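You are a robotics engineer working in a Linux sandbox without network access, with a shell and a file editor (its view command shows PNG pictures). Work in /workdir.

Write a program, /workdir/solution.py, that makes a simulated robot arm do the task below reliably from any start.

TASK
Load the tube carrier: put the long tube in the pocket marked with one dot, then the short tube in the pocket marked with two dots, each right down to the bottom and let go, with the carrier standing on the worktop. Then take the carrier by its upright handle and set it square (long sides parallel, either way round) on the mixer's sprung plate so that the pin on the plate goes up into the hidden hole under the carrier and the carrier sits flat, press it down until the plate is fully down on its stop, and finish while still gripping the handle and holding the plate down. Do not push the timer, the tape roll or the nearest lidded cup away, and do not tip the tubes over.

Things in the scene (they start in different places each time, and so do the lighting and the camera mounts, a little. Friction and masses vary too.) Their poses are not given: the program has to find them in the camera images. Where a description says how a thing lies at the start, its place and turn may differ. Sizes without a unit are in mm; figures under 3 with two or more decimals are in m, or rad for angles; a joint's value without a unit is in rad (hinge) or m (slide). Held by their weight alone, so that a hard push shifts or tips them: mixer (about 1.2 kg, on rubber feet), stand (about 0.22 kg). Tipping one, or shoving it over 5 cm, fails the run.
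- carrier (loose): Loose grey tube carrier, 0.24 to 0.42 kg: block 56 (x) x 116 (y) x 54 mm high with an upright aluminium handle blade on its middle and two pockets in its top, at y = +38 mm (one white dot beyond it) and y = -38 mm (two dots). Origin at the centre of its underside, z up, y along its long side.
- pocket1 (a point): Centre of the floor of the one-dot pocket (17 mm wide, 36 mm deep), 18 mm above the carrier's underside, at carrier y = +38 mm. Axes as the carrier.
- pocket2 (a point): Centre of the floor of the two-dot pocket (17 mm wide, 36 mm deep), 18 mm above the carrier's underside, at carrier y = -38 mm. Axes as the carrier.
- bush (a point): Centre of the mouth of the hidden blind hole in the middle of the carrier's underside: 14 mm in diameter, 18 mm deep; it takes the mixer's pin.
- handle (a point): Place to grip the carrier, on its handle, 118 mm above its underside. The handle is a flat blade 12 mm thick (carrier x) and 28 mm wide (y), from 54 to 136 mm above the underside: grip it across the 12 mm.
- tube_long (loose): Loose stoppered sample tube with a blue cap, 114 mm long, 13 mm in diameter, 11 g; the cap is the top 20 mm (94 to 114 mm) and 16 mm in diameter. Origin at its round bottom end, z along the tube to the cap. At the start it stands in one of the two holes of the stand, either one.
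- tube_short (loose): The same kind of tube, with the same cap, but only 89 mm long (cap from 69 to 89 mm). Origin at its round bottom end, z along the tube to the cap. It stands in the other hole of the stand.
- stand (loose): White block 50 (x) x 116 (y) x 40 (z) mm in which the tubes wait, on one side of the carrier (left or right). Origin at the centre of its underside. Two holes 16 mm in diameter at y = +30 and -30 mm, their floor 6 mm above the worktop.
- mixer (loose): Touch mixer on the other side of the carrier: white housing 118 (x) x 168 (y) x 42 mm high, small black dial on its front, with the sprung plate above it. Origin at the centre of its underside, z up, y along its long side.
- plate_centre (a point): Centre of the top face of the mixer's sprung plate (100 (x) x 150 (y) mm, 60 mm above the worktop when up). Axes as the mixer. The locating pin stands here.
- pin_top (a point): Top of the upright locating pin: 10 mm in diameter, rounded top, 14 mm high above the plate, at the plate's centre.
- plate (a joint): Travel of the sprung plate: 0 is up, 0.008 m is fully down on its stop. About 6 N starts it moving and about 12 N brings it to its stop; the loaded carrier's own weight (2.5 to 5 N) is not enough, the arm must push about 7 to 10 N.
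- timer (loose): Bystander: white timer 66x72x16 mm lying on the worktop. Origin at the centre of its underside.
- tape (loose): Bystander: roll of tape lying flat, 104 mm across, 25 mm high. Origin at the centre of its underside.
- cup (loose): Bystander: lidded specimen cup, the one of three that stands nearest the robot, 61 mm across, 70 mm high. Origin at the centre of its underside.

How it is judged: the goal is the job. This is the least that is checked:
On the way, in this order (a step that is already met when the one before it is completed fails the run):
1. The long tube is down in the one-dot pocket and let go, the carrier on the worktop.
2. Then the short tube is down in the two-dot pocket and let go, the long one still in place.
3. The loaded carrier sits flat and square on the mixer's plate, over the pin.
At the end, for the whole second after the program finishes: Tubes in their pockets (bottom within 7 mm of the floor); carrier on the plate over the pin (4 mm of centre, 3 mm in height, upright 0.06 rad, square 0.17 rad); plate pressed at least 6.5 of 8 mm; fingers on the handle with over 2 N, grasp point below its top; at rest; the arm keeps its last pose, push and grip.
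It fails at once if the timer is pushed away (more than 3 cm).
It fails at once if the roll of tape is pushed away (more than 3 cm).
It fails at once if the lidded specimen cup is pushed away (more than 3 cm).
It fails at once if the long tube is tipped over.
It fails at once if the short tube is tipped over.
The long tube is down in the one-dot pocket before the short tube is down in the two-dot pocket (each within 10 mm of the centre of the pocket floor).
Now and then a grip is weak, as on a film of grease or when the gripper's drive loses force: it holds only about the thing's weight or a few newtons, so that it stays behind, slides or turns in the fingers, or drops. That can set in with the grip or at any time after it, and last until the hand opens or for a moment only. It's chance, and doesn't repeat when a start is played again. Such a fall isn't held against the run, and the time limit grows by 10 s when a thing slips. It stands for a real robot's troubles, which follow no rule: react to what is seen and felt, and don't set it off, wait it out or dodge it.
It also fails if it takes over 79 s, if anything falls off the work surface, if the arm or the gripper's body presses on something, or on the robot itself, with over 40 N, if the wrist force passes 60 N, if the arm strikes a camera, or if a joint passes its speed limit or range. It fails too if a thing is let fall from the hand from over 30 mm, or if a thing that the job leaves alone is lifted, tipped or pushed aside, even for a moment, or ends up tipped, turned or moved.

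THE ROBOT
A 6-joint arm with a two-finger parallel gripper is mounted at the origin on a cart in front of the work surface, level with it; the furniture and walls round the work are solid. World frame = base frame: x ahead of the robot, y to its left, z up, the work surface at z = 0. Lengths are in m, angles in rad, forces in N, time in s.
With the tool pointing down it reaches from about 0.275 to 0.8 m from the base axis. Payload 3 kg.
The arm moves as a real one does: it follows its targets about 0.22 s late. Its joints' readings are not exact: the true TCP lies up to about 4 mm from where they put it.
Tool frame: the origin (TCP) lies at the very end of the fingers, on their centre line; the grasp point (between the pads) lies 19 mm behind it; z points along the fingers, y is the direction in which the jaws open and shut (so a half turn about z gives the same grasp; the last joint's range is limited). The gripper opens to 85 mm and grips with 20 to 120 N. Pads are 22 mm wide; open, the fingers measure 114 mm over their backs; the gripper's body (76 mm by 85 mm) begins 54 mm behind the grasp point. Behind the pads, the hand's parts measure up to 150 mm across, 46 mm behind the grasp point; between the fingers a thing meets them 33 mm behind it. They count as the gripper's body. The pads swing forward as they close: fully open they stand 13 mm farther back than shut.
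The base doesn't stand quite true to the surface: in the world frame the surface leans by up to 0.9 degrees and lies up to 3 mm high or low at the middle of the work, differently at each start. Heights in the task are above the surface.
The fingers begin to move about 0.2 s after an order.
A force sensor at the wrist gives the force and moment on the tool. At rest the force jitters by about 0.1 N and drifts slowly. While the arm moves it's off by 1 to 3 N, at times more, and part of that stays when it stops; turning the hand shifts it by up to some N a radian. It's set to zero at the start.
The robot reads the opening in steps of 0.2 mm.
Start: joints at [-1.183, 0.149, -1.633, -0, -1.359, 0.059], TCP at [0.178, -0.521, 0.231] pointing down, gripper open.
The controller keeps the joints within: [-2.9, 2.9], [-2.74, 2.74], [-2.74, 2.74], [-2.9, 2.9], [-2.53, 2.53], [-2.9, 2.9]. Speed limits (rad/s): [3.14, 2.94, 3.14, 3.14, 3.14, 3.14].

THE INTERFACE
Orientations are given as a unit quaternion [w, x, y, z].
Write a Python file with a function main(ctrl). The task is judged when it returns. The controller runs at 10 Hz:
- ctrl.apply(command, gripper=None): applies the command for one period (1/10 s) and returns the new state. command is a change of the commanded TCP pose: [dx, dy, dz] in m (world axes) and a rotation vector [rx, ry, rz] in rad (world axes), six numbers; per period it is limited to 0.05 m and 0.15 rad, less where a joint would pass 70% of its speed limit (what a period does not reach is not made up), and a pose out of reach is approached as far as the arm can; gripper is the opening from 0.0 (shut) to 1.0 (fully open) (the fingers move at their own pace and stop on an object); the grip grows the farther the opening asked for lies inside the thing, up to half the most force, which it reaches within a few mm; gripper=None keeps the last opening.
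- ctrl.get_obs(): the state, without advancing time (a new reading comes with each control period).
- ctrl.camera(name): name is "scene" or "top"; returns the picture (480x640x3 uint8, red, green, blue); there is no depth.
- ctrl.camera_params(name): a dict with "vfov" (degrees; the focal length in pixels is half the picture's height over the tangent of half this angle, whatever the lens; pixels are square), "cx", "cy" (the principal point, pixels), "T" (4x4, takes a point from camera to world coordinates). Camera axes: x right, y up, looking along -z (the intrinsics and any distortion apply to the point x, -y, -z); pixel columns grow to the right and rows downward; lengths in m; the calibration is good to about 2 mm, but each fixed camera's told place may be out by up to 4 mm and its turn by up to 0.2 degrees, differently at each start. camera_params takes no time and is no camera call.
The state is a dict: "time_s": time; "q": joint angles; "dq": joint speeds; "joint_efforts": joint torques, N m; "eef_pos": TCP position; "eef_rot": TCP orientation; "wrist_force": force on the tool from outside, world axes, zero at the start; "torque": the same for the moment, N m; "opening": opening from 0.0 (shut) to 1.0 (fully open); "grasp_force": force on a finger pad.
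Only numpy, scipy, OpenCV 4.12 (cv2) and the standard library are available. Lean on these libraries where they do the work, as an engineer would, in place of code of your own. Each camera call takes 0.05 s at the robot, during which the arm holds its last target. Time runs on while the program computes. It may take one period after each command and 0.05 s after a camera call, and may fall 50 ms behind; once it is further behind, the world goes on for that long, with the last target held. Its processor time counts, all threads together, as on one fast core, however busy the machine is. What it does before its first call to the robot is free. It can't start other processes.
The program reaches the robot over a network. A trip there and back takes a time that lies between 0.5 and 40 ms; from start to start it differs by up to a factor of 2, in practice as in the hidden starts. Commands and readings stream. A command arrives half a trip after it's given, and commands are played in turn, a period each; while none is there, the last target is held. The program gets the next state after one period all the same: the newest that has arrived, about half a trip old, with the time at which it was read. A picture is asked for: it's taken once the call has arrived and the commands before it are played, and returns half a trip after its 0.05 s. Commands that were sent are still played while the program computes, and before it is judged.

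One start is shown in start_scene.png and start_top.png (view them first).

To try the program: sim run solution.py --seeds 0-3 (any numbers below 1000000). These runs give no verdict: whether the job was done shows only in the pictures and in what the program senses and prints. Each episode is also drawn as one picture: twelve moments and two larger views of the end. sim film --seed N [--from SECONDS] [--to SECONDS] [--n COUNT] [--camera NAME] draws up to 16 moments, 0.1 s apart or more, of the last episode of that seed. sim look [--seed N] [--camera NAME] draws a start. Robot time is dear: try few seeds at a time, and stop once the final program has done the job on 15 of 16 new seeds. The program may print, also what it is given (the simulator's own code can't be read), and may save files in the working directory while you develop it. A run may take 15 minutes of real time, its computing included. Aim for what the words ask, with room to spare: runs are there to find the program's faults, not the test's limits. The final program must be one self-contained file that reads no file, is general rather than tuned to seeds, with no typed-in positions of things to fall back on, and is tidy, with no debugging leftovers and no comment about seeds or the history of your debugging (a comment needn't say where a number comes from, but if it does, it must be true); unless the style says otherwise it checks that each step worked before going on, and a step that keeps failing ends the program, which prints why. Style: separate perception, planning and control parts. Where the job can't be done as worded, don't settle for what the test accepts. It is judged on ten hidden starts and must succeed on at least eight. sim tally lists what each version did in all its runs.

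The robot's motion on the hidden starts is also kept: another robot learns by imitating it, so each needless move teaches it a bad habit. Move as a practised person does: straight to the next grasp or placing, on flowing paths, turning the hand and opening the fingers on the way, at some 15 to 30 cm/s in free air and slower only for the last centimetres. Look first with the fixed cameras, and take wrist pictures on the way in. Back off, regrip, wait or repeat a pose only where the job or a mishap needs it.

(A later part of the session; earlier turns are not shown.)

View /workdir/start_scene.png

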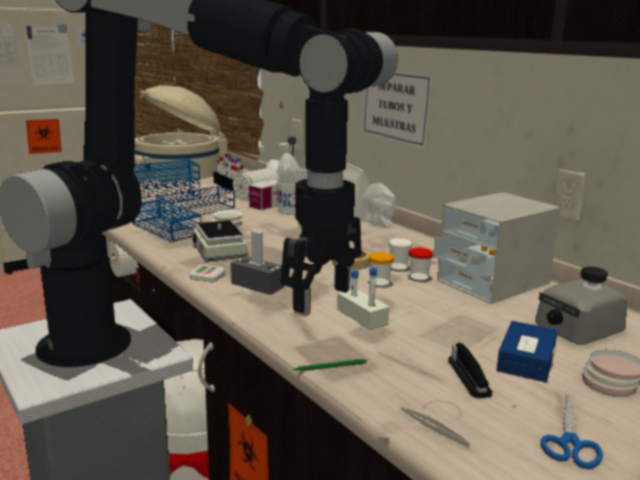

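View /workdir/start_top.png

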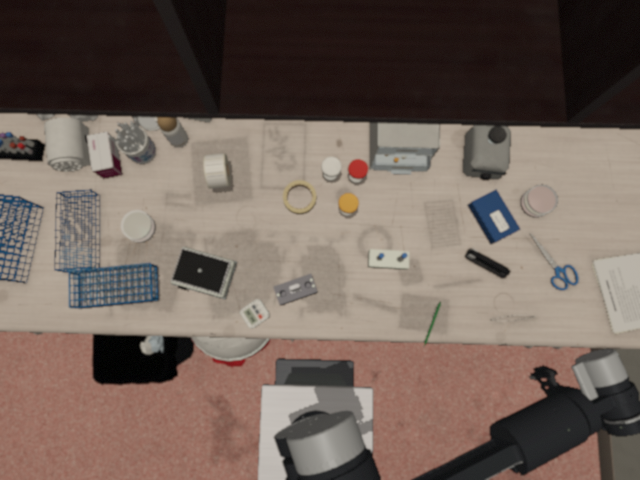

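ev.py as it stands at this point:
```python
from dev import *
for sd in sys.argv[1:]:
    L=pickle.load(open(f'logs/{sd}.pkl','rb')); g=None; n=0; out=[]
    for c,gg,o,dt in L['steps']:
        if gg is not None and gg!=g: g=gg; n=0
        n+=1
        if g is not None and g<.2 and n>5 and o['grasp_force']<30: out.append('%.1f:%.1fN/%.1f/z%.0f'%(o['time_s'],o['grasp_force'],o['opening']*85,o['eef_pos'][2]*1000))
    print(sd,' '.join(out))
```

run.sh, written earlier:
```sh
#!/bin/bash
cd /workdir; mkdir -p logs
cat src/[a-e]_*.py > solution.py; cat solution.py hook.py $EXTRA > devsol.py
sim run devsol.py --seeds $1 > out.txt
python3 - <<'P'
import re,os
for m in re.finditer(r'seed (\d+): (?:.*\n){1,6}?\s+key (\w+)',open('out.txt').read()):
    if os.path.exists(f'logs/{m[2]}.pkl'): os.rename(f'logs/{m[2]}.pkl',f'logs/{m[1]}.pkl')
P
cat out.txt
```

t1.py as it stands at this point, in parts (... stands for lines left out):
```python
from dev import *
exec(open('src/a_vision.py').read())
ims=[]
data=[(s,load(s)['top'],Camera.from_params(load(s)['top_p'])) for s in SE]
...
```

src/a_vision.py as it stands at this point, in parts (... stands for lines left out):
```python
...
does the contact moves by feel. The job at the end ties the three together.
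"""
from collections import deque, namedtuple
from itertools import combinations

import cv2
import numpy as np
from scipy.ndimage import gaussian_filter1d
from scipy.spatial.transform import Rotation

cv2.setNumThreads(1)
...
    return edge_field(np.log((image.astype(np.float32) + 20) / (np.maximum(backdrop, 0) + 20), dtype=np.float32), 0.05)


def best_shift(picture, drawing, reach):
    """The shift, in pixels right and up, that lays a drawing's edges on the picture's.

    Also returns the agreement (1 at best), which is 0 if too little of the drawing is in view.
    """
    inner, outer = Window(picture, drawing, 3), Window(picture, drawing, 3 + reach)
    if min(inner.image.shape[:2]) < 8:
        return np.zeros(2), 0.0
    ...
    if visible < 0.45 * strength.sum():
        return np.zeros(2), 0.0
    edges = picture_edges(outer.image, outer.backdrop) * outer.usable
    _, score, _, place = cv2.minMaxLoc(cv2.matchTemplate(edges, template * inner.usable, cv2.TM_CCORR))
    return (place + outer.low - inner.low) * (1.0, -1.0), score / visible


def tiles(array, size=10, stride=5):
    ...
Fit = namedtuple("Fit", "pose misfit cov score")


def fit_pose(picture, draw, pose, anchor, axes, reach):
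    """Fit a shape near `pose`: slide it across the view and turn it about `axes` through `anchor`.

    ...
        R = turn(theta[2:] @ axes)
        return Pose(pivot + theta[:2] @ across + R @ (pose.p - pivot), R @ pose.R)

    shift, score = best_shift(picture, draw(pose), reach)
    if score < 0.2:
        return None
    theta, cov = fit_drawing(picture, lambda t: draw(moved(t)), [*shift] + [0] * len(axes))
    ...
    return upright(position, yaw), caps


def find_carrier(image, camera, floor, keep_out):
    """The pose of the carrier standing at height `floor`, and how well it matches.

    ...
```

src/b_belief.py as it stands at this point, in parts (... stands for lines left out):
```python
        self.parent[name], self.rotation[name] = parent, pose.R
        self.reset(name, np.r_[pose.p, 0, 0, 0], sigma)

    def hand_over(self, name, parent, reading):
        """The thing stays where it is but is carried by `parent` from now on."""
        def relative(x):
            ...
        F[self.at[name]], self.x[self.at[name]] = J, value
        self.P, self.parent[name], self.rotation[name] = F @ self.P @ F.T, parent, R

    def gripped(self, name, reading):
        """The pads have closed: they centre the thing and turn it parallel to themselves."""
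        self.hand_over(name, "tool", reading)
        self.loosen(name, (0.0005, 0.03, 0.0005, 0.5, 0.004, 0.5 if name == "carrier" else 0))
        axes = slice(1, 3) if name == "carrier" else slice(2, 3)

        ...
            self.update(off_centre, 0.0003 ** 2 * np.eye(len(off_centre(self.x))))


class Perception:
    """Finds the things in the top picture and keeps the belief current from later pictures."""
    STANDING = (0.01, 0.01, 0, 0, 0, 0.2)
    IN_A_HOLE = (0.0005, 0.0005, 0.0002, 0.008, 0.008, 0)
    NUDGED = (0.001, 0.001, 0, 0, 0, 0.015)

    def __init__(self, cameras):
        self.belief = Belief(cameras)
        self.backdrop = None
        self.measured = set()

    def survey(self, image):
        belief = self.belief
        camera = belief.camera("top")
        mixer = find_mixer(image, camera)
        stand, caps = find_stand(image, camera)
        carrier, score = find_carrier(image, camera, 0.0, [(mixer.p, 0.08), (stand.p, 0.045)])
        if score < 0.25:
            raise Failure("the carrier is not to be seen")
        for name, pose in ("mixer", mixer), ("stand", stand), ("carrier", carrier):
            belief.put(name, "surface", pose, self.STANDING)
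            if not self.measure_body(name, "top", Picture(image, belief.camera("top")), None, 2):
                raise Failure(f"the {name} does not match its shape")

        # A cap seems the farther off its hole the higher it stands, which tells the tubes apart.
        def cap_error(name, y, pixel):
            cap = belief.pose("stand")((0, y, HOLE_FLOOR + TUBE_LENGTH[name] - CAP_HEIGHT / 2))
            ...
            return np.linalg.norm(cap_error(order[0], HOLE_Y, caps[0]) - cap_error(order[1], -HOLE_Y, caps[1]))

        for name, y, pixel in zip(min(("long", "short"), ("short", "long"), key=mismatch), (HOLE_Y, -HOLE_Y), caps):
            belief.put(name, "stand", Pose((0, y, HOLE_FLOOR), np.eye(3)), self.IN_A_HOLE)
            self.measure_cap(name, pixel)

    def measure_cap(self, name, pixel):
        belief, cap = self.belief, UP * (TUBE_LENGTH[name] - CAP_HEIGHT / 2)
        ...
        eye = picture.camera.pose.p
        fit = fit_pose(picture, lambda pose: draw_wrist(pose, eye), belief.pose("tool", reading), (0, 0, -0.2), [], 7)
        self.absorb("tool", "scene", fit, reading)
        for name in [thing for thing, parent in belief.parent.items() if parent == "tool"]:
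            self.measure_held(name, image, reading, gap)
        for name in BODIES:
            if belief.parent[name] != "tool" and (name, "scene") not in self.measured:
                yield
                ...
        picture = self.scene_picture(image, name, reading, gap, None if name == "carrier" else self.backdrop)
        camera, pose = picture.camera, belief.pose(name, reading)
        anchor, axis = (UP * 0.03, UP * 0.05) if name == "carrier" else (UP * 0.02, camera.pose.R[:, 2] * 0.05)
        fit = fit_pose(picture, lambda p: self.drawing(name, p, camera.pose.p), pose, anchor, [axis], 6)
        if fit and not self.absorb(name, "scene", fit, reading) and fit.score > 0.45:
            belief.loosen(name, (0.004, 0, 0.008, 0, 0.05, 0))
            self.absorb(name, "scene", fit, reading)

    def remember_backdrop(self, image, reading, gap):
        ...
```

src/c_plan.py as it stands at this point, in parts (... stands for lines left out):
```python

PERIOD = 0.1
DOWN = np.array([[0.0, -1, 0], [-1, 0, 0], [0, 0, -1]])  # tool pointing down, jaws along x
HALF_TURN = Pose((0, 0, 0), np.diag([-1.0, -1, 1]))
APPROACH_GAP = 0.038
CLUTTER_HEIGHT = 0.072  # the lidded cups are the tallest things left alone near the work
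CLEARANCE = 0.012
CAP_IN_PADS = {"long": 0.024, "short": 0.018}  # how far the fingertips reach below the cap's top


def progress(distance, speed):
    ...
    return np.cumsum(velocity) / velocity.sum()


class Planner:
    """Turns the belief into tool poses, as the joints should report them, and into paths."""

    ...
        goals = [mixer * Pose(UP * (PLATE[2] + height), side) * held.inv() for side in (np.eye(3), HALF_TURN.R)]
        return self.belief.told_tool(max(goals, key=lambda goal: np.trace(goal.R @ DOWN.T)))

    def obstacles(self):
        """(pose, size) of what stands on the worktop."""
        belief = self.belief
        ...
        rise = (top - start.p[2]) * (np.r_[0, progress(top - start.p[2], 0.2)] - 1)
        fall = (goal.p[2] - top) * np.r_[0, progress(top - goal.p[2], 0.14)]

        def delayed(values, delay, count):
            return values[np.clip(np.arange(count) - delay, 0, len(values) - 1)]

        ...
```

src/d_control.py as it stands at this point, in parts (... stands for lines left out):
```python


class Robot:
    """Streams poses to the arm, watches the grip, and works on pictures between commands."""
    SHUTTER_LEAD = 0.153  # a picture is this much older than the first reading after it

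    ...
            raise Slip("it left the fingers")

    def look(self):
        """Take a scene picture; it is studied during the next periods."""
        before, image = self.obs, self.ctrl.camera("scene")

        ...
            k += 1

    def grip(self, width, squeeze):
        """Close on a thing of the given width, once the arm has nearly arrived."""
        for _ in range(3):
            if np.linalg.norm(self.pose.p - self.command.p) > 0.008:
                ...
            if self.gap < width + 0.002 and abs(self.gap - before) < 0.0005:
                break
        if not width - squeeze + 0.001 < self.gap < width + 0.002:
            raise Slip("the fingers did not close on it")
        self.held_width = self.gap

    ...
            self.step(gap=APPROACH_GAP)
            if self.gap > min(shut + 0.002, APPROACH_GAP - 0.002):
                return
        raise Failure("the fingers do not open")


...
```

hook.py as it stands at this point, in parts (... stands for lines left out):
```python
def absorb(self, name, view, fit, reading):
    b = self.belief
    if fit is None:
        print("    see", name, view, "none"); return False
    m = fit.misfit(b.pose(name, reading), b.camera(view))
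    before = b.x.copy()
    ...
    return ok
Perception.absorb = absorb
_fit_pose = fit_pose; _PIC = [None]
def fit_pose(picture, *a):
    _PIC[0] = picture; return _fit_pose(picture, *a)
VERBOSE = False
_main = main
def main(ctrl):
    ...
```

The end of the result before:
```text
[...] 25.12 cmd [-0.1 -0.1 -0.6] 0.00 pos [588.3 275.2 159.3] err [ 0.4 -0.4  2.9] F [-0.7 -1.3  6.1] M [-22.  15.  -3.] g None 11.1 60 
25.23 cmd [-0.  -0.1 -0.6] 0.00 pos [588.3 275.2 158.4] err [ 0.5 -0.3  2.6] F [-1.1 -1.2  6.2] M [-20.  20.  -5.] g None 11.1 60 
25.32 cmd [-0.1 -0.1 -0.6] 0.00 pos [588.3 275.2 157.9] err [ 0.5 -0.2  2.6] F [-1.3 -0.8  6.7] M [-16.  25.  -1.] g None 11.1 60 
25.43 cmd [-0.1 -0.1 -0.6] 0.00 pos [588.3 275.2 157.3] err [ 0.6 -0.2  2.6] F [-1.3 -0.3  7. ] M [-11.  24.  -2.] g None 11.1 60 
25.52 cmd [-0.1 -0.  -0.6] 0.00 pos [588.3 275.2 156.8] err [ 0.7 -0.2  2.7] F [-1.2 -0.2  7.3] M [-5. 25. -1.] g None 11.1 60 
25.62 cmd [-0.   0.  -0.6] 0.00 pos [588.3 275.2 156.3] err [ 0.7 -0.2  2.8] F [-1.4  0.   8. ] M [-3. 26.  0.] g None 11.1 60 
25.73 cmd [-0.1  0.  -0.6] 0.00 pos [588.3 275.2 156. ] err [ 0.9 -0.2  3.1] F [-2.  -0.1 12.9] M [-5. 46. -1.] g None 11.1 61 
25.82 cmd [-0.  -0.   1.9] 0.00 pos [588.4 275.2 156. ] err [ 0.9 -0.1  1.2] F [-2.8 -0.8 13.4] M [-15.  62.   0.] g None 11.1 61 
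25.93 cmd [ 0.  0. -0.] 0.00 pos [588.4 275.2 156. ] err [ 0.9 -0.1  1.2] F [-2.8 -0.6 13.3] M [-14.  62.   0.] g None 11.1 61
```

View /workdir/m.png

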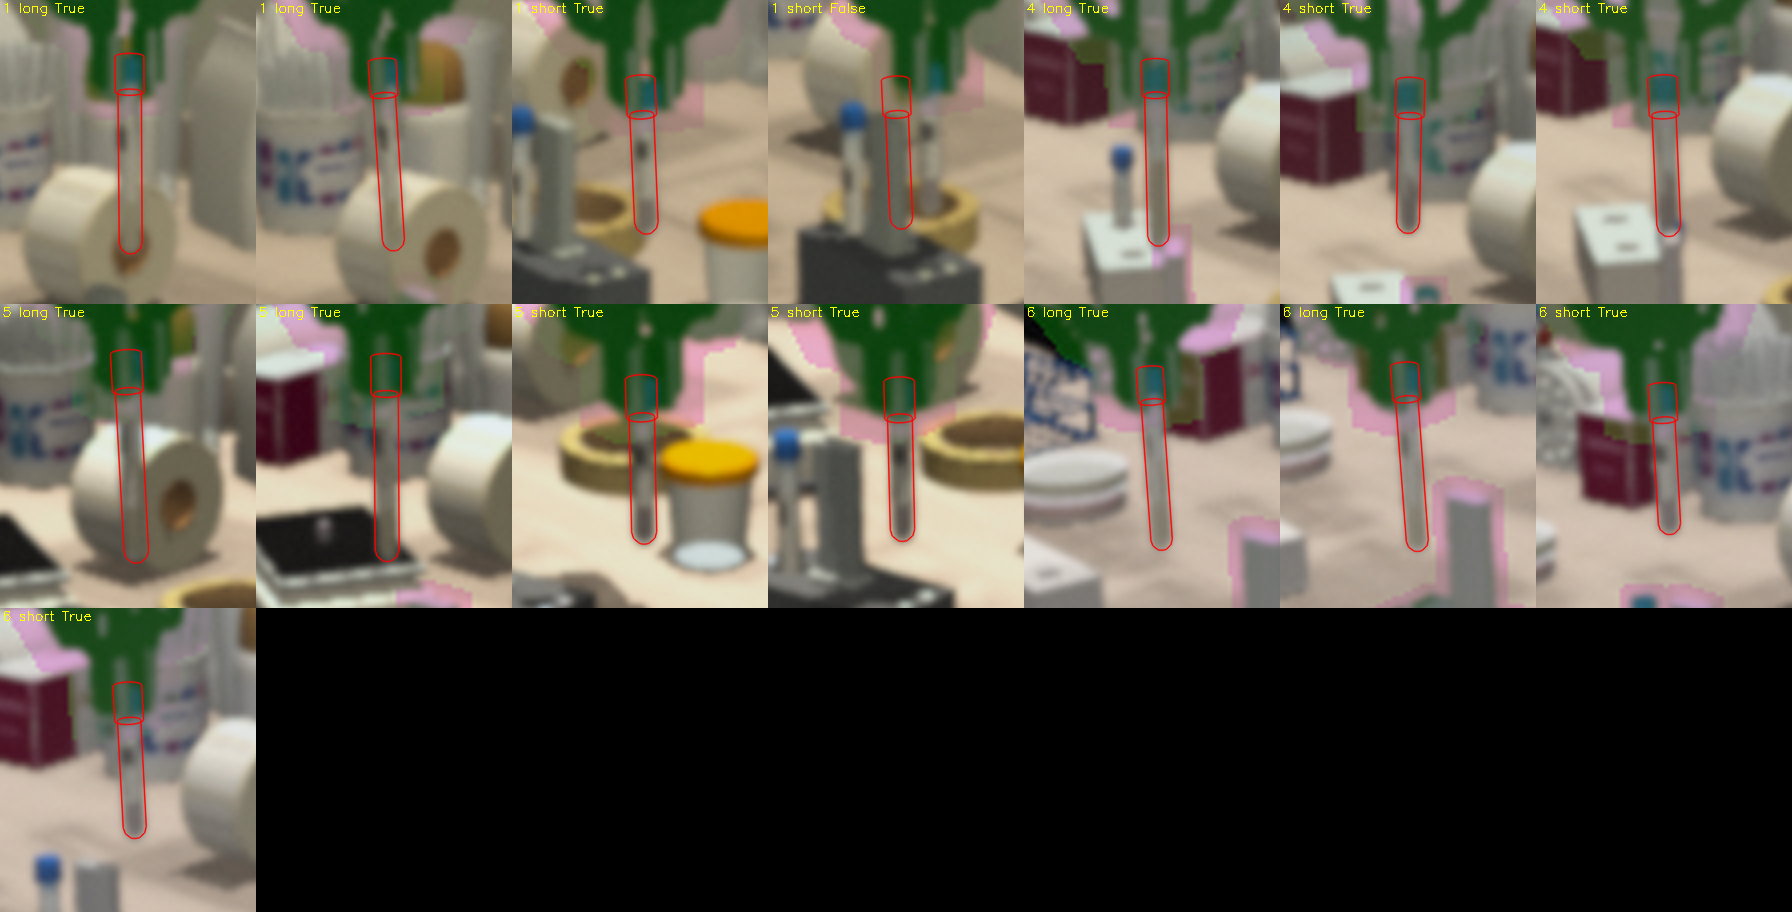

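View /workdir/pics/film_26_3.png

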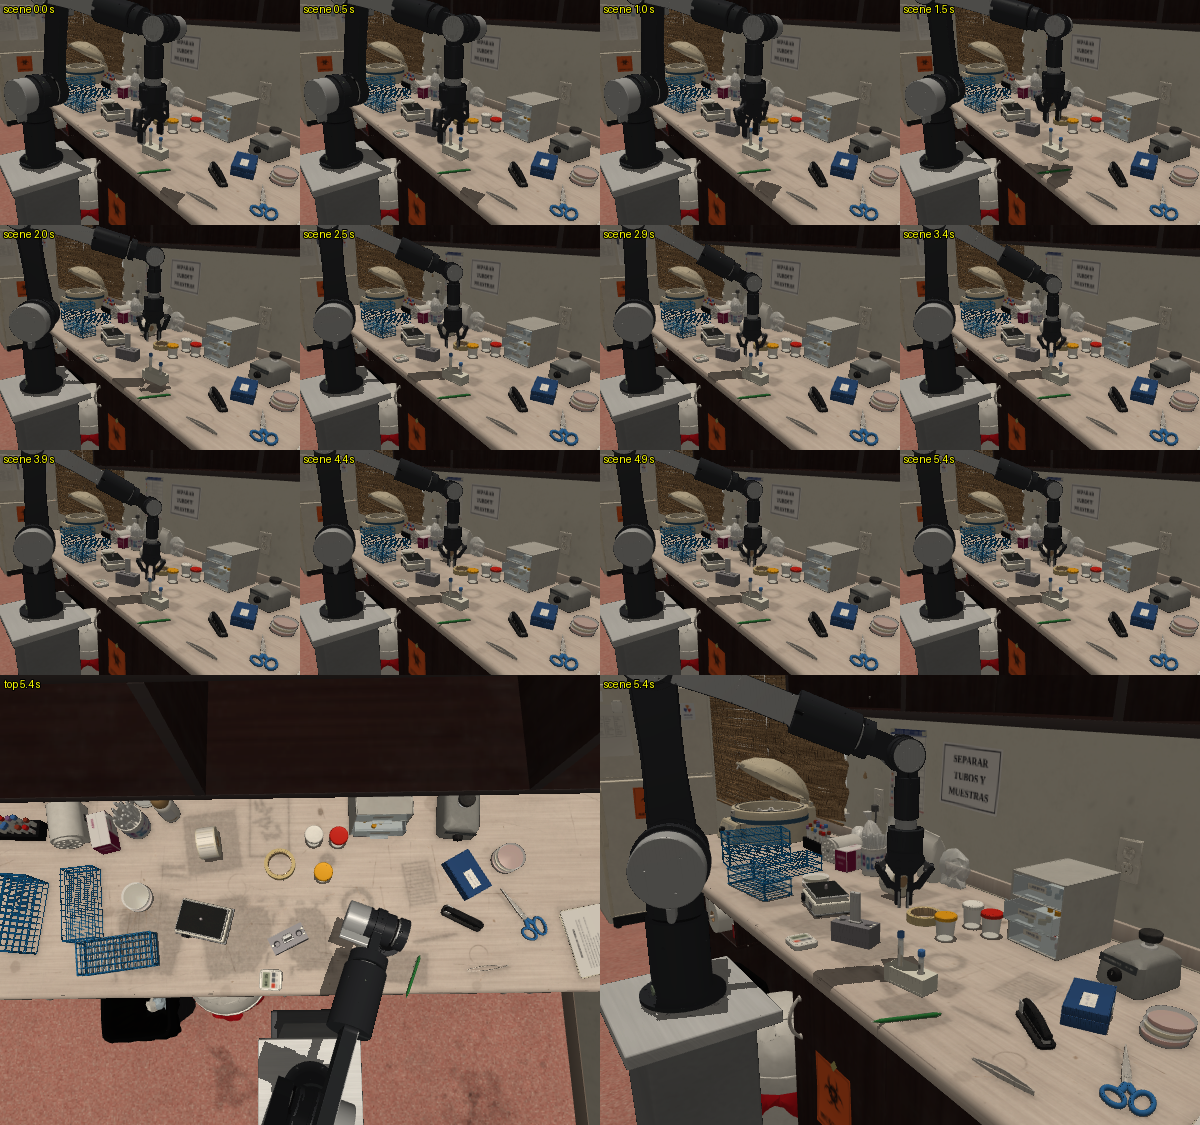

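```bash
cd /workdir; python3 - <<'E'
s=open('src/a_vision.py').read()
def rep(a,b):
    global s
    assert a in s,a
    s=s.replace(a,b)
rep('''def best_shift(picture, drawing, reach):
    """The shift, in pixels right and up, that lays a drawing's edges on the picture's.

    Also returns the agreement (1 at best), which is 0 if too little of the drawing is in view.
    """
    inner, outer = Window(picture, drawing, 3), Window(picture, drawing, 3 + reach)''','''def best_shift(picture, drawing, reach, sag=0):
    """The shift, in pixels right and up, that lays a drawing's edges on the picture's.

    Looks `reach` pixels each way and `sag` more downward. Also returns the agreement
    (1 at best), which is 0 if too little of the drawing is in view.
    """
    inner, outer = Window(picture, drawing, 3), Window(picture, drawing, 3 + reach + sag)''')
rep('''    _, score, _, place = cv2.minMaxLoc(cv2.matchTemplate(edges, template * inner.usable, cv2.TM_CCORR))
    return (place + outer.low - inner.low) * (1.0, -1.0), score / visible
''','''    scores = cv2.matchTemplate(edges, template * inner.usable, cv2.TM_CCORR) / visible
    down, right = np.indices(scores.shape) + (outer.low - inner.low)[::-1, None, None]
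    best = np.argmax(np.where((abs(right) <= reach) & (down >= -reach), scores - 0.002 * np.hypot(right, down), -1))
    return np.array([right.flat[best], -down.flat[best]], float), scores.flat[best]
''')
rep('def fit_pose(picture, draw, pose, anchor, axes, reach):','def fit_pose(picture, draw, pose, anchor, axes, reach, sag=0):')
rep('best_shift(picture, draw(pose), reach)\n','best_shift(picture, draw(pose), reach, sag)\n')
rep('''def wrap(''','''def swing(a, b):
    """The rotation vector of the shortest turn from direction a to direction b."""
    axis = np.cross(a, b)
    return axis / np.sinc(np.arctan2(np.linalg.norm(axis), a @ b) / np.pi)


def wrap(''')
a=s.index('def find_carrier')
s=s[:a]+'''def find_carrier(image, camera, floor, allowed, tilts=((0, 0),)):
    """The pose of the carrier resting at height `floor`, and how well it matches.

    allowed(view) marks where its middle may be; `tilts` lists the (x, y) tilts to try.
    """
    view, picture = Overhead(image, camera, floor + CARRIER[2]), Picture(image, camera)
    pattern = [(255, rectangle(CARRIER, 0))] + [(0, disc(0.0085, 0, y, 0)) for y in POCKET_Y.values()]

    def draw(pose):
        return draw_carrier(pose, camera.pose.p)

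    def resting(top, yaw, tilt):
        R = turn(UP * yaw) @ turn((*tilt, 0))
        return upright(top - R[:, 2] * CARRIER[2], 0, floor + abs(R[2, :2]) @ CARRIER[:2] / 2) * Pose((0, 0, 0), R)

    poses = [resting(top, yaw, tilt) for _, top, yaw in view.search(pattern, allowed(view), ALL_YAWS)[:5] for tilt in tilts]
    best = max(poses, key=lambda pose: best_shift(picture, draw(pose), 2)[1])
    fit = fit_pose(picture, draw, best, UP * CARRIER[2], [UP * 0.05], 2)
    if fit is None:
        return None, 0.0
    # The one dot marks the +y end.
    spots = fit.pose([[(x * side, y * side, CARRIER[2]) for x, y in DOTS] for side in (1, -1)])
    grey = cv2.remap(image.mean(2, dtype=np.float32), camera.project(spots).astype(np.float32), None, cv2.INTER_LINEAR)
    flipped = np.log(grey[0] / grey[1]) @ (2, 1, 1) < 0
    return Pose((*fit.pose.p[:2], best.p[2]), fit.pose.R @ turn(UP * np.pi * flipped)), fit.score


def find_lying_tube(picture, cap, length):
    """The pose of a level tube whose cap's middle is at the point `cap`, and how well it matches."""
    poses = []
    for yaw in np.arange(0, 2 * np.pi, np.pi / 45):
        R = turn(UP * yaw) @ turn((0, np.pi / 2 - (CAP_RADIUS - TUBE_RADIUS) / (length - CAP_HEIGHT), 0))
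        poses.append(Pose(cap - R[:, 2] * (length - CAP_HEIGHT / 2), R))
    return max(((pose, best_shift(picture, draw_tube(pose, length), 1)[1]) for pose in poses), key=lambda f: f[1])
'''
open('src/a_vision.py','w').write(s)

s=open('src/b_belief.py').read()
rep('''(0.0005, 0.03, 0.0005, 0.5, 0.004, 0.5 if name == "carrier" else 0))''','(0.0005, 0.03, 0.0005, 0.5, 0.004, 0.5))')
rep('''    def gripped(''','''    def held(self):
        return next((name for name, parent in self.parent.items() if parent == "tool"), None)

    def gripped(''')
a=s.index('class Perception'); b=s.index('        # A cap seems')
s=s[:a]+'''class Perception:
    """Finds the things in the top picture and keeps the belief current from later pictures."""
    # Standard deviations of a thing's position and turn in the frame of what carries it.
    STANDING = (0.01, 0.01, 0, 0, 0, 0.2)
    PERCHED = (0.01, 0.01, 0.006, 0.08, 0.08, 0.2)
    LYING = (0.01, 0.01, 0.0004, 0.004, 0.004, 0.2)
    UPRIGHT_IN_HOLE = (0.0005, 0.0005, 0.0002, 0.008, 0.008, 0)
    LOOSE_IN_HOLE = (0.001, 0.001, 0.0002, 0.04, 0.04, 0)
    NUDGED = (0.001, 0.001, 0, 0, 0, 0.015)
    SLID = (0.001, 0, 0.01, 0, 0.02, 0)

    def __init__(self, cameras):
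        self.belief = Belief(cameras)
        self.first_top = self.backdrop = None
        self.measured = set()

    def survey(self, image):
        belief, self.first_top = self.belief, image
        camera = belief.camera("top")
        stand, caps = find_stand(image, camera)
        self.take_in("mixer", find_mixer(image, camera), self.STANDING, image)
        self.take_in("stand", stand, self.STANDING, image)
        self.locate_carrier(image, on_plate=False)

'''+s[b:]
rep('''            belief.put(name, "stand", Pose((0, y, HOLE_FLOOR), np.eye(3)), self.IN_A_HOLE)
            self.measure_cap(name, pixel)
''','''            belief.put(name, "stand", upright((0, y), 0, HOLE_FLOOR), self.UPRIGHT_IN_HOLE)
            self.measure_cap(name, pixel)

    def take_in(self, name, pose, sigma, image):
        """Start afresh on a body found in the top picture, at `pose` as for a level worktop."""
        self.belief.put(name, "surface", pose, sigma)
        self.measured -= {(name, "top"), (name, "scene")}
        if not self.measure_body(name, "top", Picture(image, self.belief.camera("top")), None, 3):
            raise Failure(f"the {name} does not match its shape")

    def locate_carrier(self, image, on_plate):
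        """Find the carrier on the worktop or, if it may have fallen there, on the mixer's plate."""
        belief = self.belief
        camera, mixer, stand = belief.camera("top"), belief.pose("mixer").p, belief.pose("stand").p

        def free_worktop(view):
            return view.near(np.array([0.5, 0.0]), 0.42) & ~view.near(mixer, 0.08) & ~view.near(stand, 0.045)

        options = [(*find_carrier(image, camera, 0.0, free_worktop), self.STANDING)]
        if on_plate:
            tilts = list(product(np.linspace(-0.2, 0.2, 5), np.linspace(-0.36, 0.36, 7)))
            options.append((*find_carrier(image, camera, PLATE[2], lambda view: view.near(mixer, 0.08), tilts), self.PERCHED))
        pose, score, sigma = max(options, key=lambda option: option[1])
        if score < 0.3:
            raise Failure("the carrier is not to be seen standing anywhere")
        self.take_in("carrier", pose, sigma, image)

    def survey_again(self, image):
        """After a mishap: find the carrier and both tubes, wherever they are now."""
        belief, lost = self.belief, self.belief.held()
        camera = belief.camera("top")
        for name in BODIES:
            if name == lost:
                self.locate_carrier(image, on_plate=True)
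            else:
                self.nudged(name)
                self.measure_body(name, "top", Picture(image, camera), None, 3)
        caps = find_caps(image, camera)
        holes = [("stand", upright((0, y), 0, HOLE_FLOOR)) for y in (HOLE_Y, -HOLE_Y)]
        holes += [("carrier", upright((0, y), 0, POCKET_FLOOR)) for y in POCKET_Y.values()]
        for name in sorted(TUBE_LENGTH, key=lambda tube: tube == lost):
            own = [(parent, seat) for parent, seat in holes
                   if name == lost or (parent == belief.parent[name] and seat.p[1] * belief.local(name).p[1] > 0)]
            used = self.find_in_hole(name, own, caps)
            if used is None:
                used = self.find_lying(name, image, caps)
            del caps[used]

    def find_in_hole(self, name, holes, caps):
        """The index of the cap that shows the tube to stand in one of the holes, or None."""
        belief = self.belief
        for (parent, seat), (index, pixel) in product(holes, enumerate(caps)):
            cap = (belief.pose(parent) * seat)(UP * (TUBE_LENGTH[name] - CAP_HEIGHT / 2))
            if np.linalg.norm(belief.camera("top").at_height(pixel, cap[2]) - cap) < 0.014:
                belief.put(name, parent, seat, self.LOOSE_IN_HOLE)
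                self.measure_cap(name, pixel)
                return index
        return None

    def find_lying(self, name, image, caps):
        """The index of the cap at the end of the tube, which lies on the worktop or on a body."""
        belief, length = self.belief, TUBE_LENGTH[name]
        camera, surface = belief.camera("top"), belief.pose("surface")
        picture, found = Picture(image, camera, backdrop=self.first_top), []
        for index, pixel in enumerate(caps):
            cap = camera.at_height(pixel, surface(camera.at_height(pixel, 0))[2] + CAP_RADIUS)
            for body, (_, size) in BODIES.items():
                on_top = camera.at_height(pixel, belief.pose(body)(UP * size[2])[2] + CAP_RADIUS)
                if (abs(belief.pose(body).inv()(on_top)[:2]) < np.array(size[:2]) / 2).all():
                    cap = on_top
            found.append((*find_lying_tube(picture, cap, length), index))
        pose, score, index = max(found, key=lambda f: f[1], default=(None, 0, None))
        if score < 0.25:
            raise Failure(f"the {name} tube is not to be seen")
        belief.put(name, "surface", Pose(surface.inv()(pose.p), pose.R), self.LYING)
        fit = fit_pose(picture, lambda p: draw_tube(p, length), pose, UP * length * 0.7, [UP * 0.06], 1)
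        self.absorb(name, "top", fit, None)
        return index
''')
rep('''        for name in [thing for thing, parent in belief.parent.items() if parent == "tool"]:
            self.measure_held(name, image, reading, gap)
''','''        if belief.held():
            self.measure_held(belief.held(), image, reading, gap)
''')
rep('''pose, anchor, [axis], 6)
        if fit and not self.absorb(name, "scene", fit, reading) and fit.score > 0.45:
            belief.loosen(name, (0.004, 0, 0.008, 0, 0.05, 0))
''','''pose, anchor, [axis], 3, sag=12)
        if fit and not self.absorb(name, "scene", fit, reading) and fit.score > 0.4 and fit.cov[1, 1] < 0.3:
            belief.loosen(name, self.SLID)
''')
open('src/b_belief.py','w').write(s)
s=open('src/a_vision.py').read()
rep('import combinations','import combinations, product')
open('src/a_vision.py','w').write(s)

s=open('src/c_plan.py').read()
rep('HALF_TURN = Pose((0, 0, 0), np.diag([-1.0, -1, 1]))\n','')
rep('CLEARANCE = 0.012\n','CLEARANCE = 0.012\nYAW_RANGE = 1.2  # how far clockwise of its bearing from the base the last joint lets the hand turn\n')
a=s.index('class Planner'); b=s.index('    def obstacles')
s=s[:a]+'''def bearing(point):
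    return np.arctan2(point[1], point[0])


def yaw_and_lean(pose):
    """A hand's turn about the vertical, counted so as to stay within the last joint's range, and its lean."""
    lean, middle = swing(-UP, pose.R[:, 2]), bearing(pose((0, 0, -0.33))) + np.pi / 2
    return np.r_[middle + wrap(Pose(pose.p, turn(-lean) @ pose.R @ DOWN.T).yaw - middle), lean]


def handier(goal):
    """goal(side, ...) is the same grasp for both half turns `side`; fix the one that suits the wrist."""
    def effort(side):
        pose = goal(side)
        return (yaw_and_lean(pose)[0] - bearing(pose((0, 0, -0.33))) + YAW_RANGE) % (2 * np.pi)

    return partial(goal, min((np.eye(3), turn(UP * np.pi)), key=effort))


class Planner:
    """Turns the belief into goals and paths.

    A goal is a function that gives the tool pose, as the joints should report it, for the
    belief as it is then; those for placing take the height above the final place.
    """

    def __init__(self, belief):
        self.belief = belief

    def grasp(self, name):
        if name == "carrier":
            return self.handle_grasp()
        return self.lying_grasp(name) if self.belief.parent[name] == "surface" else self.cap_grasp(name)

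    def cap_grasp(self, name):
        """In the stand the jaws close across the scene camera's line of sight, where the hand is best known."""
        belief = self.belief

        def goal(side):
            cap = belief.pose(name)(UP * (TUBE_LENGTH[name] - CAP_IN_PADS[name]))
            sight = bearing(cap - belief.camera("scene").pose.p) - np.pi / 2
            across = belief.pose("surface").R @ turn(UP * max(sight, bearing(cap) - YAW_RANGE + 0.05))
            return belief.told_tool(Pose(cap, (across if belief.parent[name] == "stand" else belief.pose("carrier").R) @ side @ DOWN))

        return handier(goal)

    def lying_grasp(self, name):
        """The hand leans over the cap's end, so that it can stand the tube up without a regrip."""
        belief = self.belief

        def goal(lean, side):
            tube = belief.pose(name)
            heading = turn(UP * (bearing(tube.R[:, 2]) - np.pi / 2))
            R = heading @ turn((-lean, 0, 0)) @ DOWN
            pad_corner = tube(UP * (TUBE_LENGTH[name] - CAP_HEIGHT / 2)) - UP * (CAP_RADIUS - 0.001)
            return belief.told_tool(Pose(pad_corner + R[:, 0] * 0.011, R @ side))

        for lean in (0.8, 0.6, 0.4):
            pose = goal(lean, np.eye(3))
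            if self.safe_heights(pose.p[None, :2], pose.R[None], -1.0, 0.0, ignore=name)[0] < pose.p[2]:
                return handier(partial(goal, lean))
        raise Failure(f"the {name} tube lies too close to something for the hand to reach it")

    def handle_grasp(self):
        return handier(lambda side: self.belief.told_tool(
            self.belief.pose("carrier") * Pose(UP * (HANDLE_GRIP - PAD_CENTRE), side @ DOWN)))

    def tube_into_pocket(self, name):
        """The held tube upright over its pocket, the jaws across the carrier."""
        belief = self.belief

        def goal(side, height=0.0):
            carrier, held = belief.pose("carrier"), belief.local(name)
            R = carrier.R @ side @ DOWN
            R = turn(swing(R @ held.R[:, 2], carrier.R[:, 2])) @ R
            return belief.told_tool(Pose(carrier((0, POCKET_Y[name], POCKET_FLOOR + height)) - R @ held.p, R))

        lean = goal(np.eye(3)).R[:, 2] @ belief.pose("carrier").R[:, 1]
        if abs(lean) < 0.3:
            return handier(goal)
        return partial(goal, turn(UP * np.pi * (lean * POCKET_Y[name] > 0)))  # a leaning hand leans away from the handle

    def carrier_onto_plate(self):
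        """The held carrier square over the pin; the height counts from the raised plate."""
        belief = self.belief
        return handier(lambda side, height=0.0: belief.told_tool(
            belief.pose("mixer") * Pose(UP * (PLATE[2] + height), side) * belief.local("carrier").inv()))

    def search_offsets(self, place):
        """Sideways corrections to try in turn after a miss, first along the scene camera's line of sight."""
        along = unit((place - self.belief.camera("scene").pose.p) * (1, 1, 0))
        return np.array([(0, 0), (4, 0), (-4, 0), (0, 4), (0, -4), (8, 0), (-8, 0)]) @ [along, np.cross(UP, along)] / 1000

'''+s[b:]
a=s.index('    def obstacles'); b=s.index('        def delayed')
s=s[:a]+'''    def obstacles(self, ignore):
        """(pose, size) of what stands on the worktop."""
        belief = self.belief
        shapes = [("mixer", (*HOUSING[:2], PLATE[2] + PIN_HEIGHT)), ("stand", STAND), ("carrier", CARRIER), ("carrier", HANDLE)]
        shapes += [(name, (2 * CAP_RADIUS, 2 * CAP_RADIUS, length)) for name, length in TUBE_LENGTH.items()]
        return [(belief.pose(name), size) for name, size in shapes
                if name != ignore and "tool" not in (belief.parent[name], belief.parent.get(belief.parent[name]))]

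    def moving_parts(self):
        """(point in the tool frame, radius) of the undersides of the hand and its load."""
        parts = [((0, side * y, z), radius) for side in (1, -1) for y, z, radius in ((0.022, 0, 0.012), (0.05, -0.06, 0.022))]
        parts += [((0, 0, -0.045), 0.02), ((0, 0, -0.08), 0.043), ((0, 0, -0.15), 0.04)]
        name = self.belief.held()
        if name:
            held = self.belief.local(name)
            parts += [(held((0, y, 0)), 0.04) for y in (0.03, -0.03)] if name == "carrier" else [(held.p, CAP_RADIUS)]
        return parts

    def safe_heights(self, places, rotations, floor=CLUTTER_HEIGHT, margin=CLEARANCE, ignore=None):
        """The lowest safe TCP height at each place."""
        lowest, obstacles = np.full(len(places), -np.inf), self.obstacles(ignore)
        lean = np.linalg.norm(rotations[:, :2, 2], axis=1)
        for point, radius in self.moving_parts():
            offset = rotations @ point
            tops = np.full(len(places), floor)
            for pose, size in obstacles:
                outside = np.abs((places + offset[:, :2] - pose.p[:2]) @ turn(UP * pose.yaw)[:2, :2]) - np.array(size[:2]) / 2
                near = np.linalg.norm(np.maximum(outside, 0), axis=1) < radius + margin
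                tops[near] = np.maximum(tops[near], pose(UP * size[2])[2])
            lowest = np.maximum(lowest, tops + margin - offset[:, 2] + radius * lean)
        return lowest

    def path(self, start, goal):
        """Poses, one a period: up, across and down, overlapping as far as the obstacles allow.

        Also returns the index at which the move across ends.
        """
        across, angles = (goal.p - start.p)[:2], yaw_and_lean(start)
        change = yaw_and_lean(goal) - angles
        length = max(np.linalg.norm(across), 0.22 * abs(change[0]), 0.45 * np.linalg.norm(change[1:]), 1e-6)
        share = np.r_[0, progress(length, 0.28)]
        places = start.p[:2] + np.outer(share, across)
        inner = places[np.linalg.norm(places, axis=1).argmin()]
        places += np.outer(4 * share * (1 - share), unit(inner) * np.clip(0.38 - np.linalg.norm(inner), 0, length / 4))
        rotations = np.array([turn(a[1:]) @ turn(UP * a[0]) @ DOWN for a in angles + np.outer(share, change)])
        safe = self.safe_heights(places, rotations)
        safe = np.max([safe, np.r_[safe[1:], 0], np.r_[0, safe[:-1]]], axis=0)
        safe[(np.minimum(share, 1 - share) * length < 0.001) | (length < 0.016)] = -np.inf
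        top = max(safe.max() + 0.018, start.p[2], goal.p[2])
        rise = (top - start.p[2]) * (np.r_[0, progress(top - start.p[2], 0.2)] - 1)
        fall = (goal.p[2] - top) * np.r_[0, progress(top - goal.p[2], 0.14)]

'''+s[b:]
open('src/c_plan.py','w').write(s)
s=open('src/a_vision.py').read()
rep('from itertools','from functools import partial\nfrom itertools'); rep('from scipy.ndimage import gaussian_filter1d\n','')
open('src/a_vision.py','w').write(s)
E
cat > src/d_control.py <<'E'


# ------------------------------------------------------------------- control

class Lost(Exception):
    """A thing is not where it should be and has to be found again."""


class Robot:
    """Streams poses to the arm, watches the grip, and works on pictures between commands."""
    SHUTTER_LEAD = 0.153  # a picture is about this much older than the first reading after it
    FIRM = 15.0  # pad force below which a grip counts as weak

    def __init__(self, ctrl, perception):
        self.ctrl, self.perception = ctrl, perception
        self.history = deque([ctrl.get_obs()], maxlen=20)
        self.command = self.pose
        self.pending = deque()
        self.empty_gap = None  # while holding: fingers closer than this have nothing between them
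        self.weak = False

    @staticmethod
    def pose_in(obs):
        return Pose(obs["eef_pos"], Rotation.from_quat(obs["eef_rot"], scalar_first=True).as_matrix())

    @property
    def obs(self):
        return self.history[-1]

    @property
    def pose(self):
        return self.pose_in(self.obs)

    @property
    def gap(self):
        return self.obs["opening"] * FULL_OPENING

    @property
    def reading(self):
        return Reading(self.pose, np.zeros(3), np.zeros(3))

    def step(self, pose=None, gap=None):
        pose = pose or self.command
        move = pose.p - self.command.p
        move *= min(1, 0.04 / max(np.linalg.norm(move), 1e-9))
        twist = rotvec_of(pose.R @ self.command.R.T)
        self.history.append(self.ctrl.apply(np.r_[move, twist], None if gap is None else gap / FULL_OPENING))
        self.command = Pose(self.command.p + move, pose.R)
        if self.pending and next(self.pending[0], "done") == "done":
            self.pending.popleft()
        if self.empty_gap and self.obs["grasp_force"] < self.FIRM:
            self.weak = True
            if self.gap < self.empty_gap:
                self.empty_gap = None
                self.pending.clear()
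                raise Lost("slipped out of the fingers")

    def look(self):
        """Take a scene picture; it is studied during the next periods."""
        before, image = self.obs, self.ctrl.camera("scene")

        def study():
            after = next((obs for obs in self.history if obs["time_s"] > before["time_s"]), before)
            a, b, span = self.pose_in(before), self.pose_in(after), max(after["time_s"] - before["time_s"], PERIOD)
            velocity, spin = (b.p - a.p) / span, rotvec_of(b.R @ a.R.T) / span
            since = span - self.SHUTTER_LEAD
            reading = Reading(Pose(a.p + since * velocity, turn(since * spin) @ a.R), velocity, spin)
            yield from self.perception.study(image, reading, before["opening"] * FULL_OPENING)

        self.pending.append(study())

    def finish_looking(self):
        while self.pending:
            for _ in self.pending.popleft():
                pass

    def follow(self, planner, goal, gap=None, looks=(0,), stop_if_weak=False):
        """Travel to goal(), which may shift as pictures come in; False if stopped on the way.

        `looks` says when to take pictures, in periods from the end of the move across.
        """
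        planned = goal()
        poses, arrival = planner.path(self.command, planned)
        shift, twist = np.zeros(3), np.zeros(3)
        for k in count():
            if stop_if_weak and self.weak:
                return False
            now = goal()
            to_shift, to_twist = now.p - planned.p - shift, rotvec_of(now.R @ planned.R.T) - twist
            if k >= max(len(poses), arrival + max(looks, default=0) + 1) and not self.pending and np.linalg.norm(to_shift) < 0.0005:
                return True
            shift = shift + np.clip(to_shift, -0.003, (0.003, 0.003, 0.015))
            twist = twist + np.clip(to_twist, -0.02, 0.02)
            pose = poses[min(k, len(poses) - 1)]
            self.step(Pose(pose.p + shift, turn(twist) @ pose.R), gap)
            if k - arrival in looks:
                self.look()

    def grip(self, width, squeeze):
        """Close on a thing of the given width, once the arm has nearly arrived."""
        for _ in range(3):
            if np.linalg.norm(self.pose.p - self.command.p) > 0.008:
                self.step()
        for _ in range(12):
            before = self.gap
            self.step(gap=width - squeeze)
            if self.gap < width + 0.002 and abs(self.gap - before) < 0.0005:
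                break
        self.weak, empty_gap = self.obs["grasp_force"] < self.FIRM, width - 0.002
        if self.gap > width + 0.002 or (self.weak and self.gap < empty_gap):
            raise Lost("the fingers did not close on it")
        self.empty_gap = empty_gap

    def release(self):
        self.empty_gap, shut = None, self.gap
        for _ in range(10):
            self.step(gap=APPROACH_GAP)
            if self.gap > min(shut + 0.004, APPROACH_GAP - 0.002):
                return
        raise Failure("the fingers do not open")


class Descent:
    """Lowers a held thing along the line goal(height), giving way to sideways contact."""
    TOUCH = 2.5

    def __init__(self, robot, goal, aside=(0, 0, 0)):
        self.robot, self.goal, self.aside = robot, goal, np.array(aside, float)
        self.end = goal(0.0)
        self.axis = unit(goal(0.01).p - self.end.p)
        self.ordered = (robot.command.p - self.end.p) @ self.axis
        self.free = deque([robot.obs["wrist_force"]], maxlen=4)

    @property
    def height(self):
        return (self.robot.pose.p - self.end.p) @ self.axis

    @property
    def force(self):
        return self.robot.obs["wrist_force"] - np.mean(self.free, axis=0)

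    def go(self, height):
        self.ordered = height
        self.robot.step(self.end.shifted(height * self.axis + self.aside))

    def approach(self, height):
        """Come down to `height` and onto the line, noting what the force sensor reads in free air."""
        for k in range(25):
            self.end = self.goal(0.0)
            lag = self.robot.pose.p - self.robot.command.p
            on_line = np.linalg.norm(np.cross(lag, self.axis)) < 0.0016
            if self.force[2] > 2 * self.TOUCH or (self.ordered <= height and k >= 3 and on_line and not self.robot.pending):
                return
            self.free.append(self.robot.obs["wrist_force"])
            self.go(max(self.ordered - 0.003, height))

    def feel(self, speed):
        sideways = self.force * (1, 1, 0)
        excess = np.linalg.norm(sideways) - 0.8 - 0.1 * abs(self.force[2])
        if excess > 0:
            self.aside += unit(sideways) * min(0.0003 * excess, 0.0008)
        self.go(self.ordered - speed * PERIOD)

    def until_touch(self, speed, lowest, touch=TOUCH):
        """Go down until something is touched, and ease off it; False if `lowest` comes first."""
        while self.force[2] < touch:
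            if self.ordered <= lowest:
                return False
            self.feel(speed)
        self.go(self.height + 0.0005)
        return True

    def press(self, lowest, push=18.0):
        """Go down through the plate's sprung travel and hold `push` on its stop; False if there is no stop."""
        contact = None
        while self.force[2] < 14:
            if self.ordered <= lowest or (self.robot.obs["grasp_force"] < Robot.FIRM and self.height < -0.002):
                return False
            contact = None if self.force[2] < 4.5 else self.height if contact is None else contact
            self.feel(0.02 if contact is None or self.ordered > contact - 0.005 else 0.007)
        self.go(self.height - 0.0015)
        for _ in range(4):
            self.go(self.ordered - np.clip(0.00008 * (push - self.force[2]), -0.0004, 0.0004))
        return True
E
cat > src/e_job.py <<'E'


# ----------------------------------------------------------------------- job

class Job:
    def __init__(self, ctrl):
        self.ctrl = ctrl
        self.perception = Perception({name: Camera.from_params(ctrl.camera_params(name)) for name in ("top", "scene")})
        self.belief = self.perception.belief
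        self.planner, self.robot = Planner(self.belief), Robot(ctrl, self.perception)
        self.out_of_view = self.robot.command

    def run(self):
        self.perception.survey(self.ctrl.camera("top"))
        self.robot.look()
        self.robot.finish_looking()
        for _ in range(4):
            try:
                for name in TUBE_LENGTH:
                    if not self.is_loaded(name):
                        self.load_tube(name)
                return self.mount_carrier()
            except Lost as mishap:
                self.say(f"{self.belief.held() or 'grasp'}: {mishap}; looking again")
                self.find_again()
        raise Failure("things keep getting lost")

    def say(self, text):
        print(f"{self.robot.obs['time_s']:5.1f} s  {text}")

    def is_loaded(self, name):
        return self.belief.parent[name] == "carrier" and self.belief.local(name).p[1] * POCKET_Y[name] > 0

    def find_again(self):
        """Take the arm out of the top camera's way and survey the worktop once it is still."""
        robot = self.robot
        robot.release()
        robot.follow(self.planner, lambda: self.out_of_view, APPROACH_GAP, looks=())
        caps = None
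        for _ in range(12):
            image = self.ctrl.camera("top")
            before, caps = caps, find_caps(image, self.belief.camera("top"))
            if before and all(min(np.linalg.norm(cap - old) for old in before) < 0.4 for cap in caps[:2]):
                break
            for _ in range(3):
                robot.step()
        self.perception.survey_again(image)

    def take(self, name, looks=(0,)):
        robot, belief = self.robot, self.belief
        robot.follow(self.planner, self.planner.grasp(name), APPROACH_GAP, looks)
        robot.grip(*((HANDLE[0], HANDLE[0]) if name == "carrier" else (2 * CAP_RADIUS, 0.005)))
        if belief.parent[name] == "stand":
            self.perception.nudged("stand")
        belief.gripped(name, robot.reading)

    def fetch(self, name, destination, hover):
        """Grip a thing and carry it to `hover` above its destination, whose goal is returned."""
        robot, belief = self.robot, self.belief
        for attempt in range(4):
            parent, resting = belief.parent[name], belief.local(name)
            self.take(name, looks=() if attempt else (0,))
            start, goal = robot.command, destination()

            def above_start():
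                return np.linalg.norm((robot.command.p - start.p)[:2]) < 0.012

            try:
                if robot.follow(self.planner, partial(goal, hover), looks=(-3, 1), stop_if_weak=True):
                    return goal
                if not above_start():
                    self.say(f"{name}: the grip went weak on the way; checking how it hangs")
                    belief.loosen(name, Perception.SLID)
                    robot.follow(self.planner, partial(goal, hover + 0.03), looks=(-3, 1))
                    return goal
                self.say(f"{name}: weak grip; setting it back to grip anew")
                self.set_back(start)
            except Lost:
                if not above_start() or (robot.pose.p - start.p)[2] > 0.055:
                    raise
                self.say(f"{name}: it stayed behind; gripping anew")
            robot.release()
            sigma = Perception.LOOSE_IN_HOLE if parent in BODIES else Perception.NUDGED
            belief.hand_over(name, parent, Reading(start, np.zeros(3), np.zeros(3)))
            belief.move(name, resting, sigma)
        raise Failure(f"the {name} keeps slipping")

    def set_back(self, start):
        descent = Descent(self.robot, lambda height: start.shifted(UP * height))
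        descent.go(max(descent.height, 0))
        descent.until_touch(0.02, 0.0, touch=6)

    def load_tube(self, name):
        robot, depth = self.robot, CARRIER[2] - POCKET_FLOOR
        goal = self.fetch(name, partial(self.planner.tube_into_pocket, name), depth + 0.014)
        for offset in self.planner.search_offsets(goal().p):
            descent = Descent(robot, goal, offset)
            descent.approach(depth + 0.001)
            if not descent.until_touch(0.016, depth - 0.011) and self.lower_to_floor(descent):
                break
            self.say(f"{name}: it meets the pocket's rim; trying beside it")
            self.back_off(descent, depth + 0.016)
        else:
            raise Failure(f"the {name} tube does not go into its pocket")
        robot.release()
        self.belief.put(name, "carrier", upright((0, POCKET_Y[name]), 0, POCKET_FLOOR), Perception.LOOSE_IN_HOLE)
        self.perception.nudged("carrier")
        self.say(f"the {name} tube is in its pocket")

    def lower_to_floor(self, descent):
        """Finish with a tube whose end is already in its pocket; False if it sticks on the way."""
        entered_firmly = not self.robot.weak
        try:
            if descent.until_touch(0.016 if self.robot.weak else 0.04, 0.007, touch=4) or descent.until_touch(0.009, -0.008):
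                return descent.height < 0.006
        except Lost:
            pass
        if not entered_firmly:
            raise Lost("let go without feeling the pocket's floor")
        return True

    def back_off(self, descent, height):
        while descent.ordered < height:
            descent.go(descent.ordered + 0.006)
        self.robot.look()

    def mount_carrier(self):
        robot, belief = self.robot, self.belief
        if self.carrier_is_seated():
            self.take("carrier")
            goal = self.planner.carrier_onto_plate()
        else:
            goal = self.fetch("carrier", self.planner.carrier_onto_plate, PIN_HEIGHT + 0.010)
        offsets = iter(self.planner.search_offsets(goal().p))
        offset = next(offsets)
        for _ in range(10):
            descent = Descent(robot, goal, offset)
            if not self.carrier_is_seated():
                descent.approach(PIN_HEIGHT + 0.001)
            stopped = descent.press(-PLATE_TRAVEL - 0.008)
            belief.loosen("carrier", (0, 0, 0.004, 0, 0, 0))
            robot.look()
            robot.step()
            robot.finish_looking()
            on_handle = abs(belief.local("carrier").p[2] - (HANDLE_GRIP - PAD_CENTRE)) < 0.009
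            if not self.carrier_is_seated():
                self.say("carrier: it rests on top of the pin; trying beside it")
                self.back_off(descent, PIN_HEIGHT + 0.016)
                offset = next(offsets, None)
                if offset is None:
                    break
            elif stopped and on_handle and descent.force[2] > 13 and robot.obs["grasp_force"] > Robot.FIRM:
                return self.say(f"done: holding the plate on its stop with {descent.force[2]:.0f} N")
            else:
                self.say("carrier: the fingers slid on the handle; gripping anew")
                belief.hand_over("carrier", "surface", robot.reading)
                robot.release()
                belief.move("carrier", belief.local("carrier").shifted(UP * -self.carrier_on_plate()[2]), Perception.NUDGED)
                self.take("carrier", looks=())
                offset = (robot.command.p - goal().p) * (1, 1, 0)
        raise Failure("the carrier cannot be pressed home over the pin")

    def carrier_on_plate(self):
        """Where the middle of the carrier's underside is, seen from the middle of the raised plate."""
        belief = self.belief
        return belief.pose("mixer").inv()(belief.pose("carrier", self.robot.reading).p) - UP * PLATE[2]

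    def carrier_is_seated(self):
        place = self.carrier_on_plate()
        return np.linalg.norm(place[:2]) < 0.012 and place[2] < 0.003


def main(ctrl):
    try:
        Job(ctrl).run()
    except Failure as reason:
        print(f"giving up: {reason}")
E
python3 - <<'E'
s=open('/workdir/src/b_belief.py').read()
s=s.replace('''    def hand_over(''','''    def move(self, name, pose, sigma):
        """The thing has gone to `pose`, give or take `sigma`; its earlier errors go with it."""
        self.rotation[name], self.x[self.at[name]] = pose.R, np.r_[pose.p, 0, 0, 0]
        self.loosen(name, sigma)

    def hand_over(''')
open('/workdir/src/b_belief.py','w').write(s)
s=open('/workdir/src/a_vision.py').read()
s=s.replace('import combinations, product','import combinations, count, product')
open('/workdir/src/a_vision.py','w').write(s)
s=open('/workdir/hook.py').read()
s=s.replace('def fit_pose(picture, *a):','def fit_pose(picture, *a, **k):').replace('_fit_pose(picture, *a)','_fit_pose(picture, *a, **k)')
s=s.replace('''        print("    see", name, view, "none"); return False''','''        if VERBOSE or name in ("tool", b.held()): print("    see", name, view, "none")
        return False''')
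s=s.replace('VERBOSE = False','''_ut = Descent.until_touch; _pr = Descent.press
def until_touch(s, *a, **k):
    r = _ut(s, *a, **k)
    if r: print("    touch h %.1f" % (s.height * 1000), "aside", s.aside * 1000, s.force)
    return r
def press(s, *a, **k):
    r = _pr(s, *a, **k); print("    press", r, "h %.1f" % (s.height * 1000), "aside", s.aside * 1000, s.force); return r
Descent.until_touch = until_touch; Descent.press = press
_cs = Job.carrier_is_seated
def carrier_is_seated(s):
    if s.carrier_on_plate()[2] < 0.012 and s.belief.held(): print("    on plate", s.carrier_on_plate() * 1000, "in hand", s.belief.local("carrier").p * 1000)
    return _cs(s)
Job.carrier_is_seated = carrier_is_seated
VERBOSE = False''')
open('/workdir/hook.py','w').write(s)
E
sed -i 's/^cat out.txt/grep -v -e "printed:" -e "  key " out.txt | sed "s,(forces.*limit),,"/' run.sh
./run.sh 2,3,7,11;  python3 ev.py 2 3 7 11
```

```text
seed 2: ran (26.62 s, 0.28 s of it while the program computed)
  peaks : {'wrist_N': 16.94, 'joint_speed': 0.35}
        touch h 0.4 aside [0. 0. 0.] [-1.09 -0.34 10.72]
      9.9 s  the long tube is in its pocket
        touch h -0.2 aside [0. 0. 0.] [-1.55 -0.37 13.24]
     18.5 s  the short tube is in its pocket
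        press True h -8.3 aside [-0.17 -0.22  0.  ] [-2.97  2.05 20.73]
        on plate [ 0.78 -0.64 -8.49] in hand [ -0.55  -0.01 100.09]
     25.3 s  done: holding the plate on its stop with 21 N
    slowest periods [0.03 0.03 0.05 0.05]
seed 3: ran (26.3 s, 0.27 s of it while the program computed)
  peaks : {'wrist_N': 18.01, 'joint_speed': 0.39}
        touch h -0.0 aside [-0.03 -0.05  0.  ] [-1.97 -0.37 18.16]
      9.5 s  the long tube is in its pocket
        touch h 0.4 aside [0. 0. 0.] [-1.28 -0.27 14.77]
     17.9 s  the short tube is in its pocket
        press True h -7.4 aside [ 0.09 -0.34  0.  ] [-4.62 -1.4  20.09]
        on plate [ 0.9   0.09 -8.67] in hand [  0.32   0.03 101.58]
     25.0 s  done: holding the plate on its stop with 20 N
    slowest periods [0.04 0.04 0.04 0.09]
seed 7: ran (26.42 s, 0.28 s of it while the program computed)
  peaks : {'wrist_N': 18.93, 'joint_speed': 0.35}
        touch h -0.8 aside [0.06 0.05 0.  ] [-2.28 -0.14 15.09]
      9.8 s  the long tube is in its pocket
        touch h 0.6 aside [0. 0. 0.] [-1.39 -0.56 12.14]
     18.1 s  the short tube is in its pocket
        press True h -8.2 aside [-0.01  0.15  0.  ] [-3.88 -2.56 21.54]
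        on plate [  0.5   -0.11 -10.36] in hand [ -0.77   0.02 101.83]
     25.1 s  done: holding the plate on its stop with 22 N
    slowest periods [0.03 0.04 0.05 0.05]
seed 11: ran (28.71 s, 0.28 s of it while the program computed)
  peaks : {'wrist_N': 20.21, 'joint_speed': 0.34}
        touch h 0.9 aside [-0.02  0.02  0.  ] [-1.12 -0.05 12.4 ]
     10.8 s  the long tube is in its pocket
        touch h 0.8 aside [0.02 0.02 0.  ] [-1.3   0.3  10.68]
     20.6 s  the short tube is in its pocket
        press True h -8.2 aside [0. 0. 0.] [-2.95  2.17 22.83]
        on plate [ 0.75 -0.3  -8.14] in hand [ 0.35 -0.1  99.41]
     27.4 s  done: holding the plate on its stop with 23 N
    slowest periods [0.03 0.05 0.06 0.06]
seed 2 drawn, picture: /workdir/pics/film_30_2.png
seed 3 drawn, picture: /workdir/pics/film_30_3.png
seed 7 drawn, picture: /workdir/pics/film_30_7.png
seed 11 drawn, picture: /workdir/pics/film_30_11.png
4 run
2 
3 
7 
11
```

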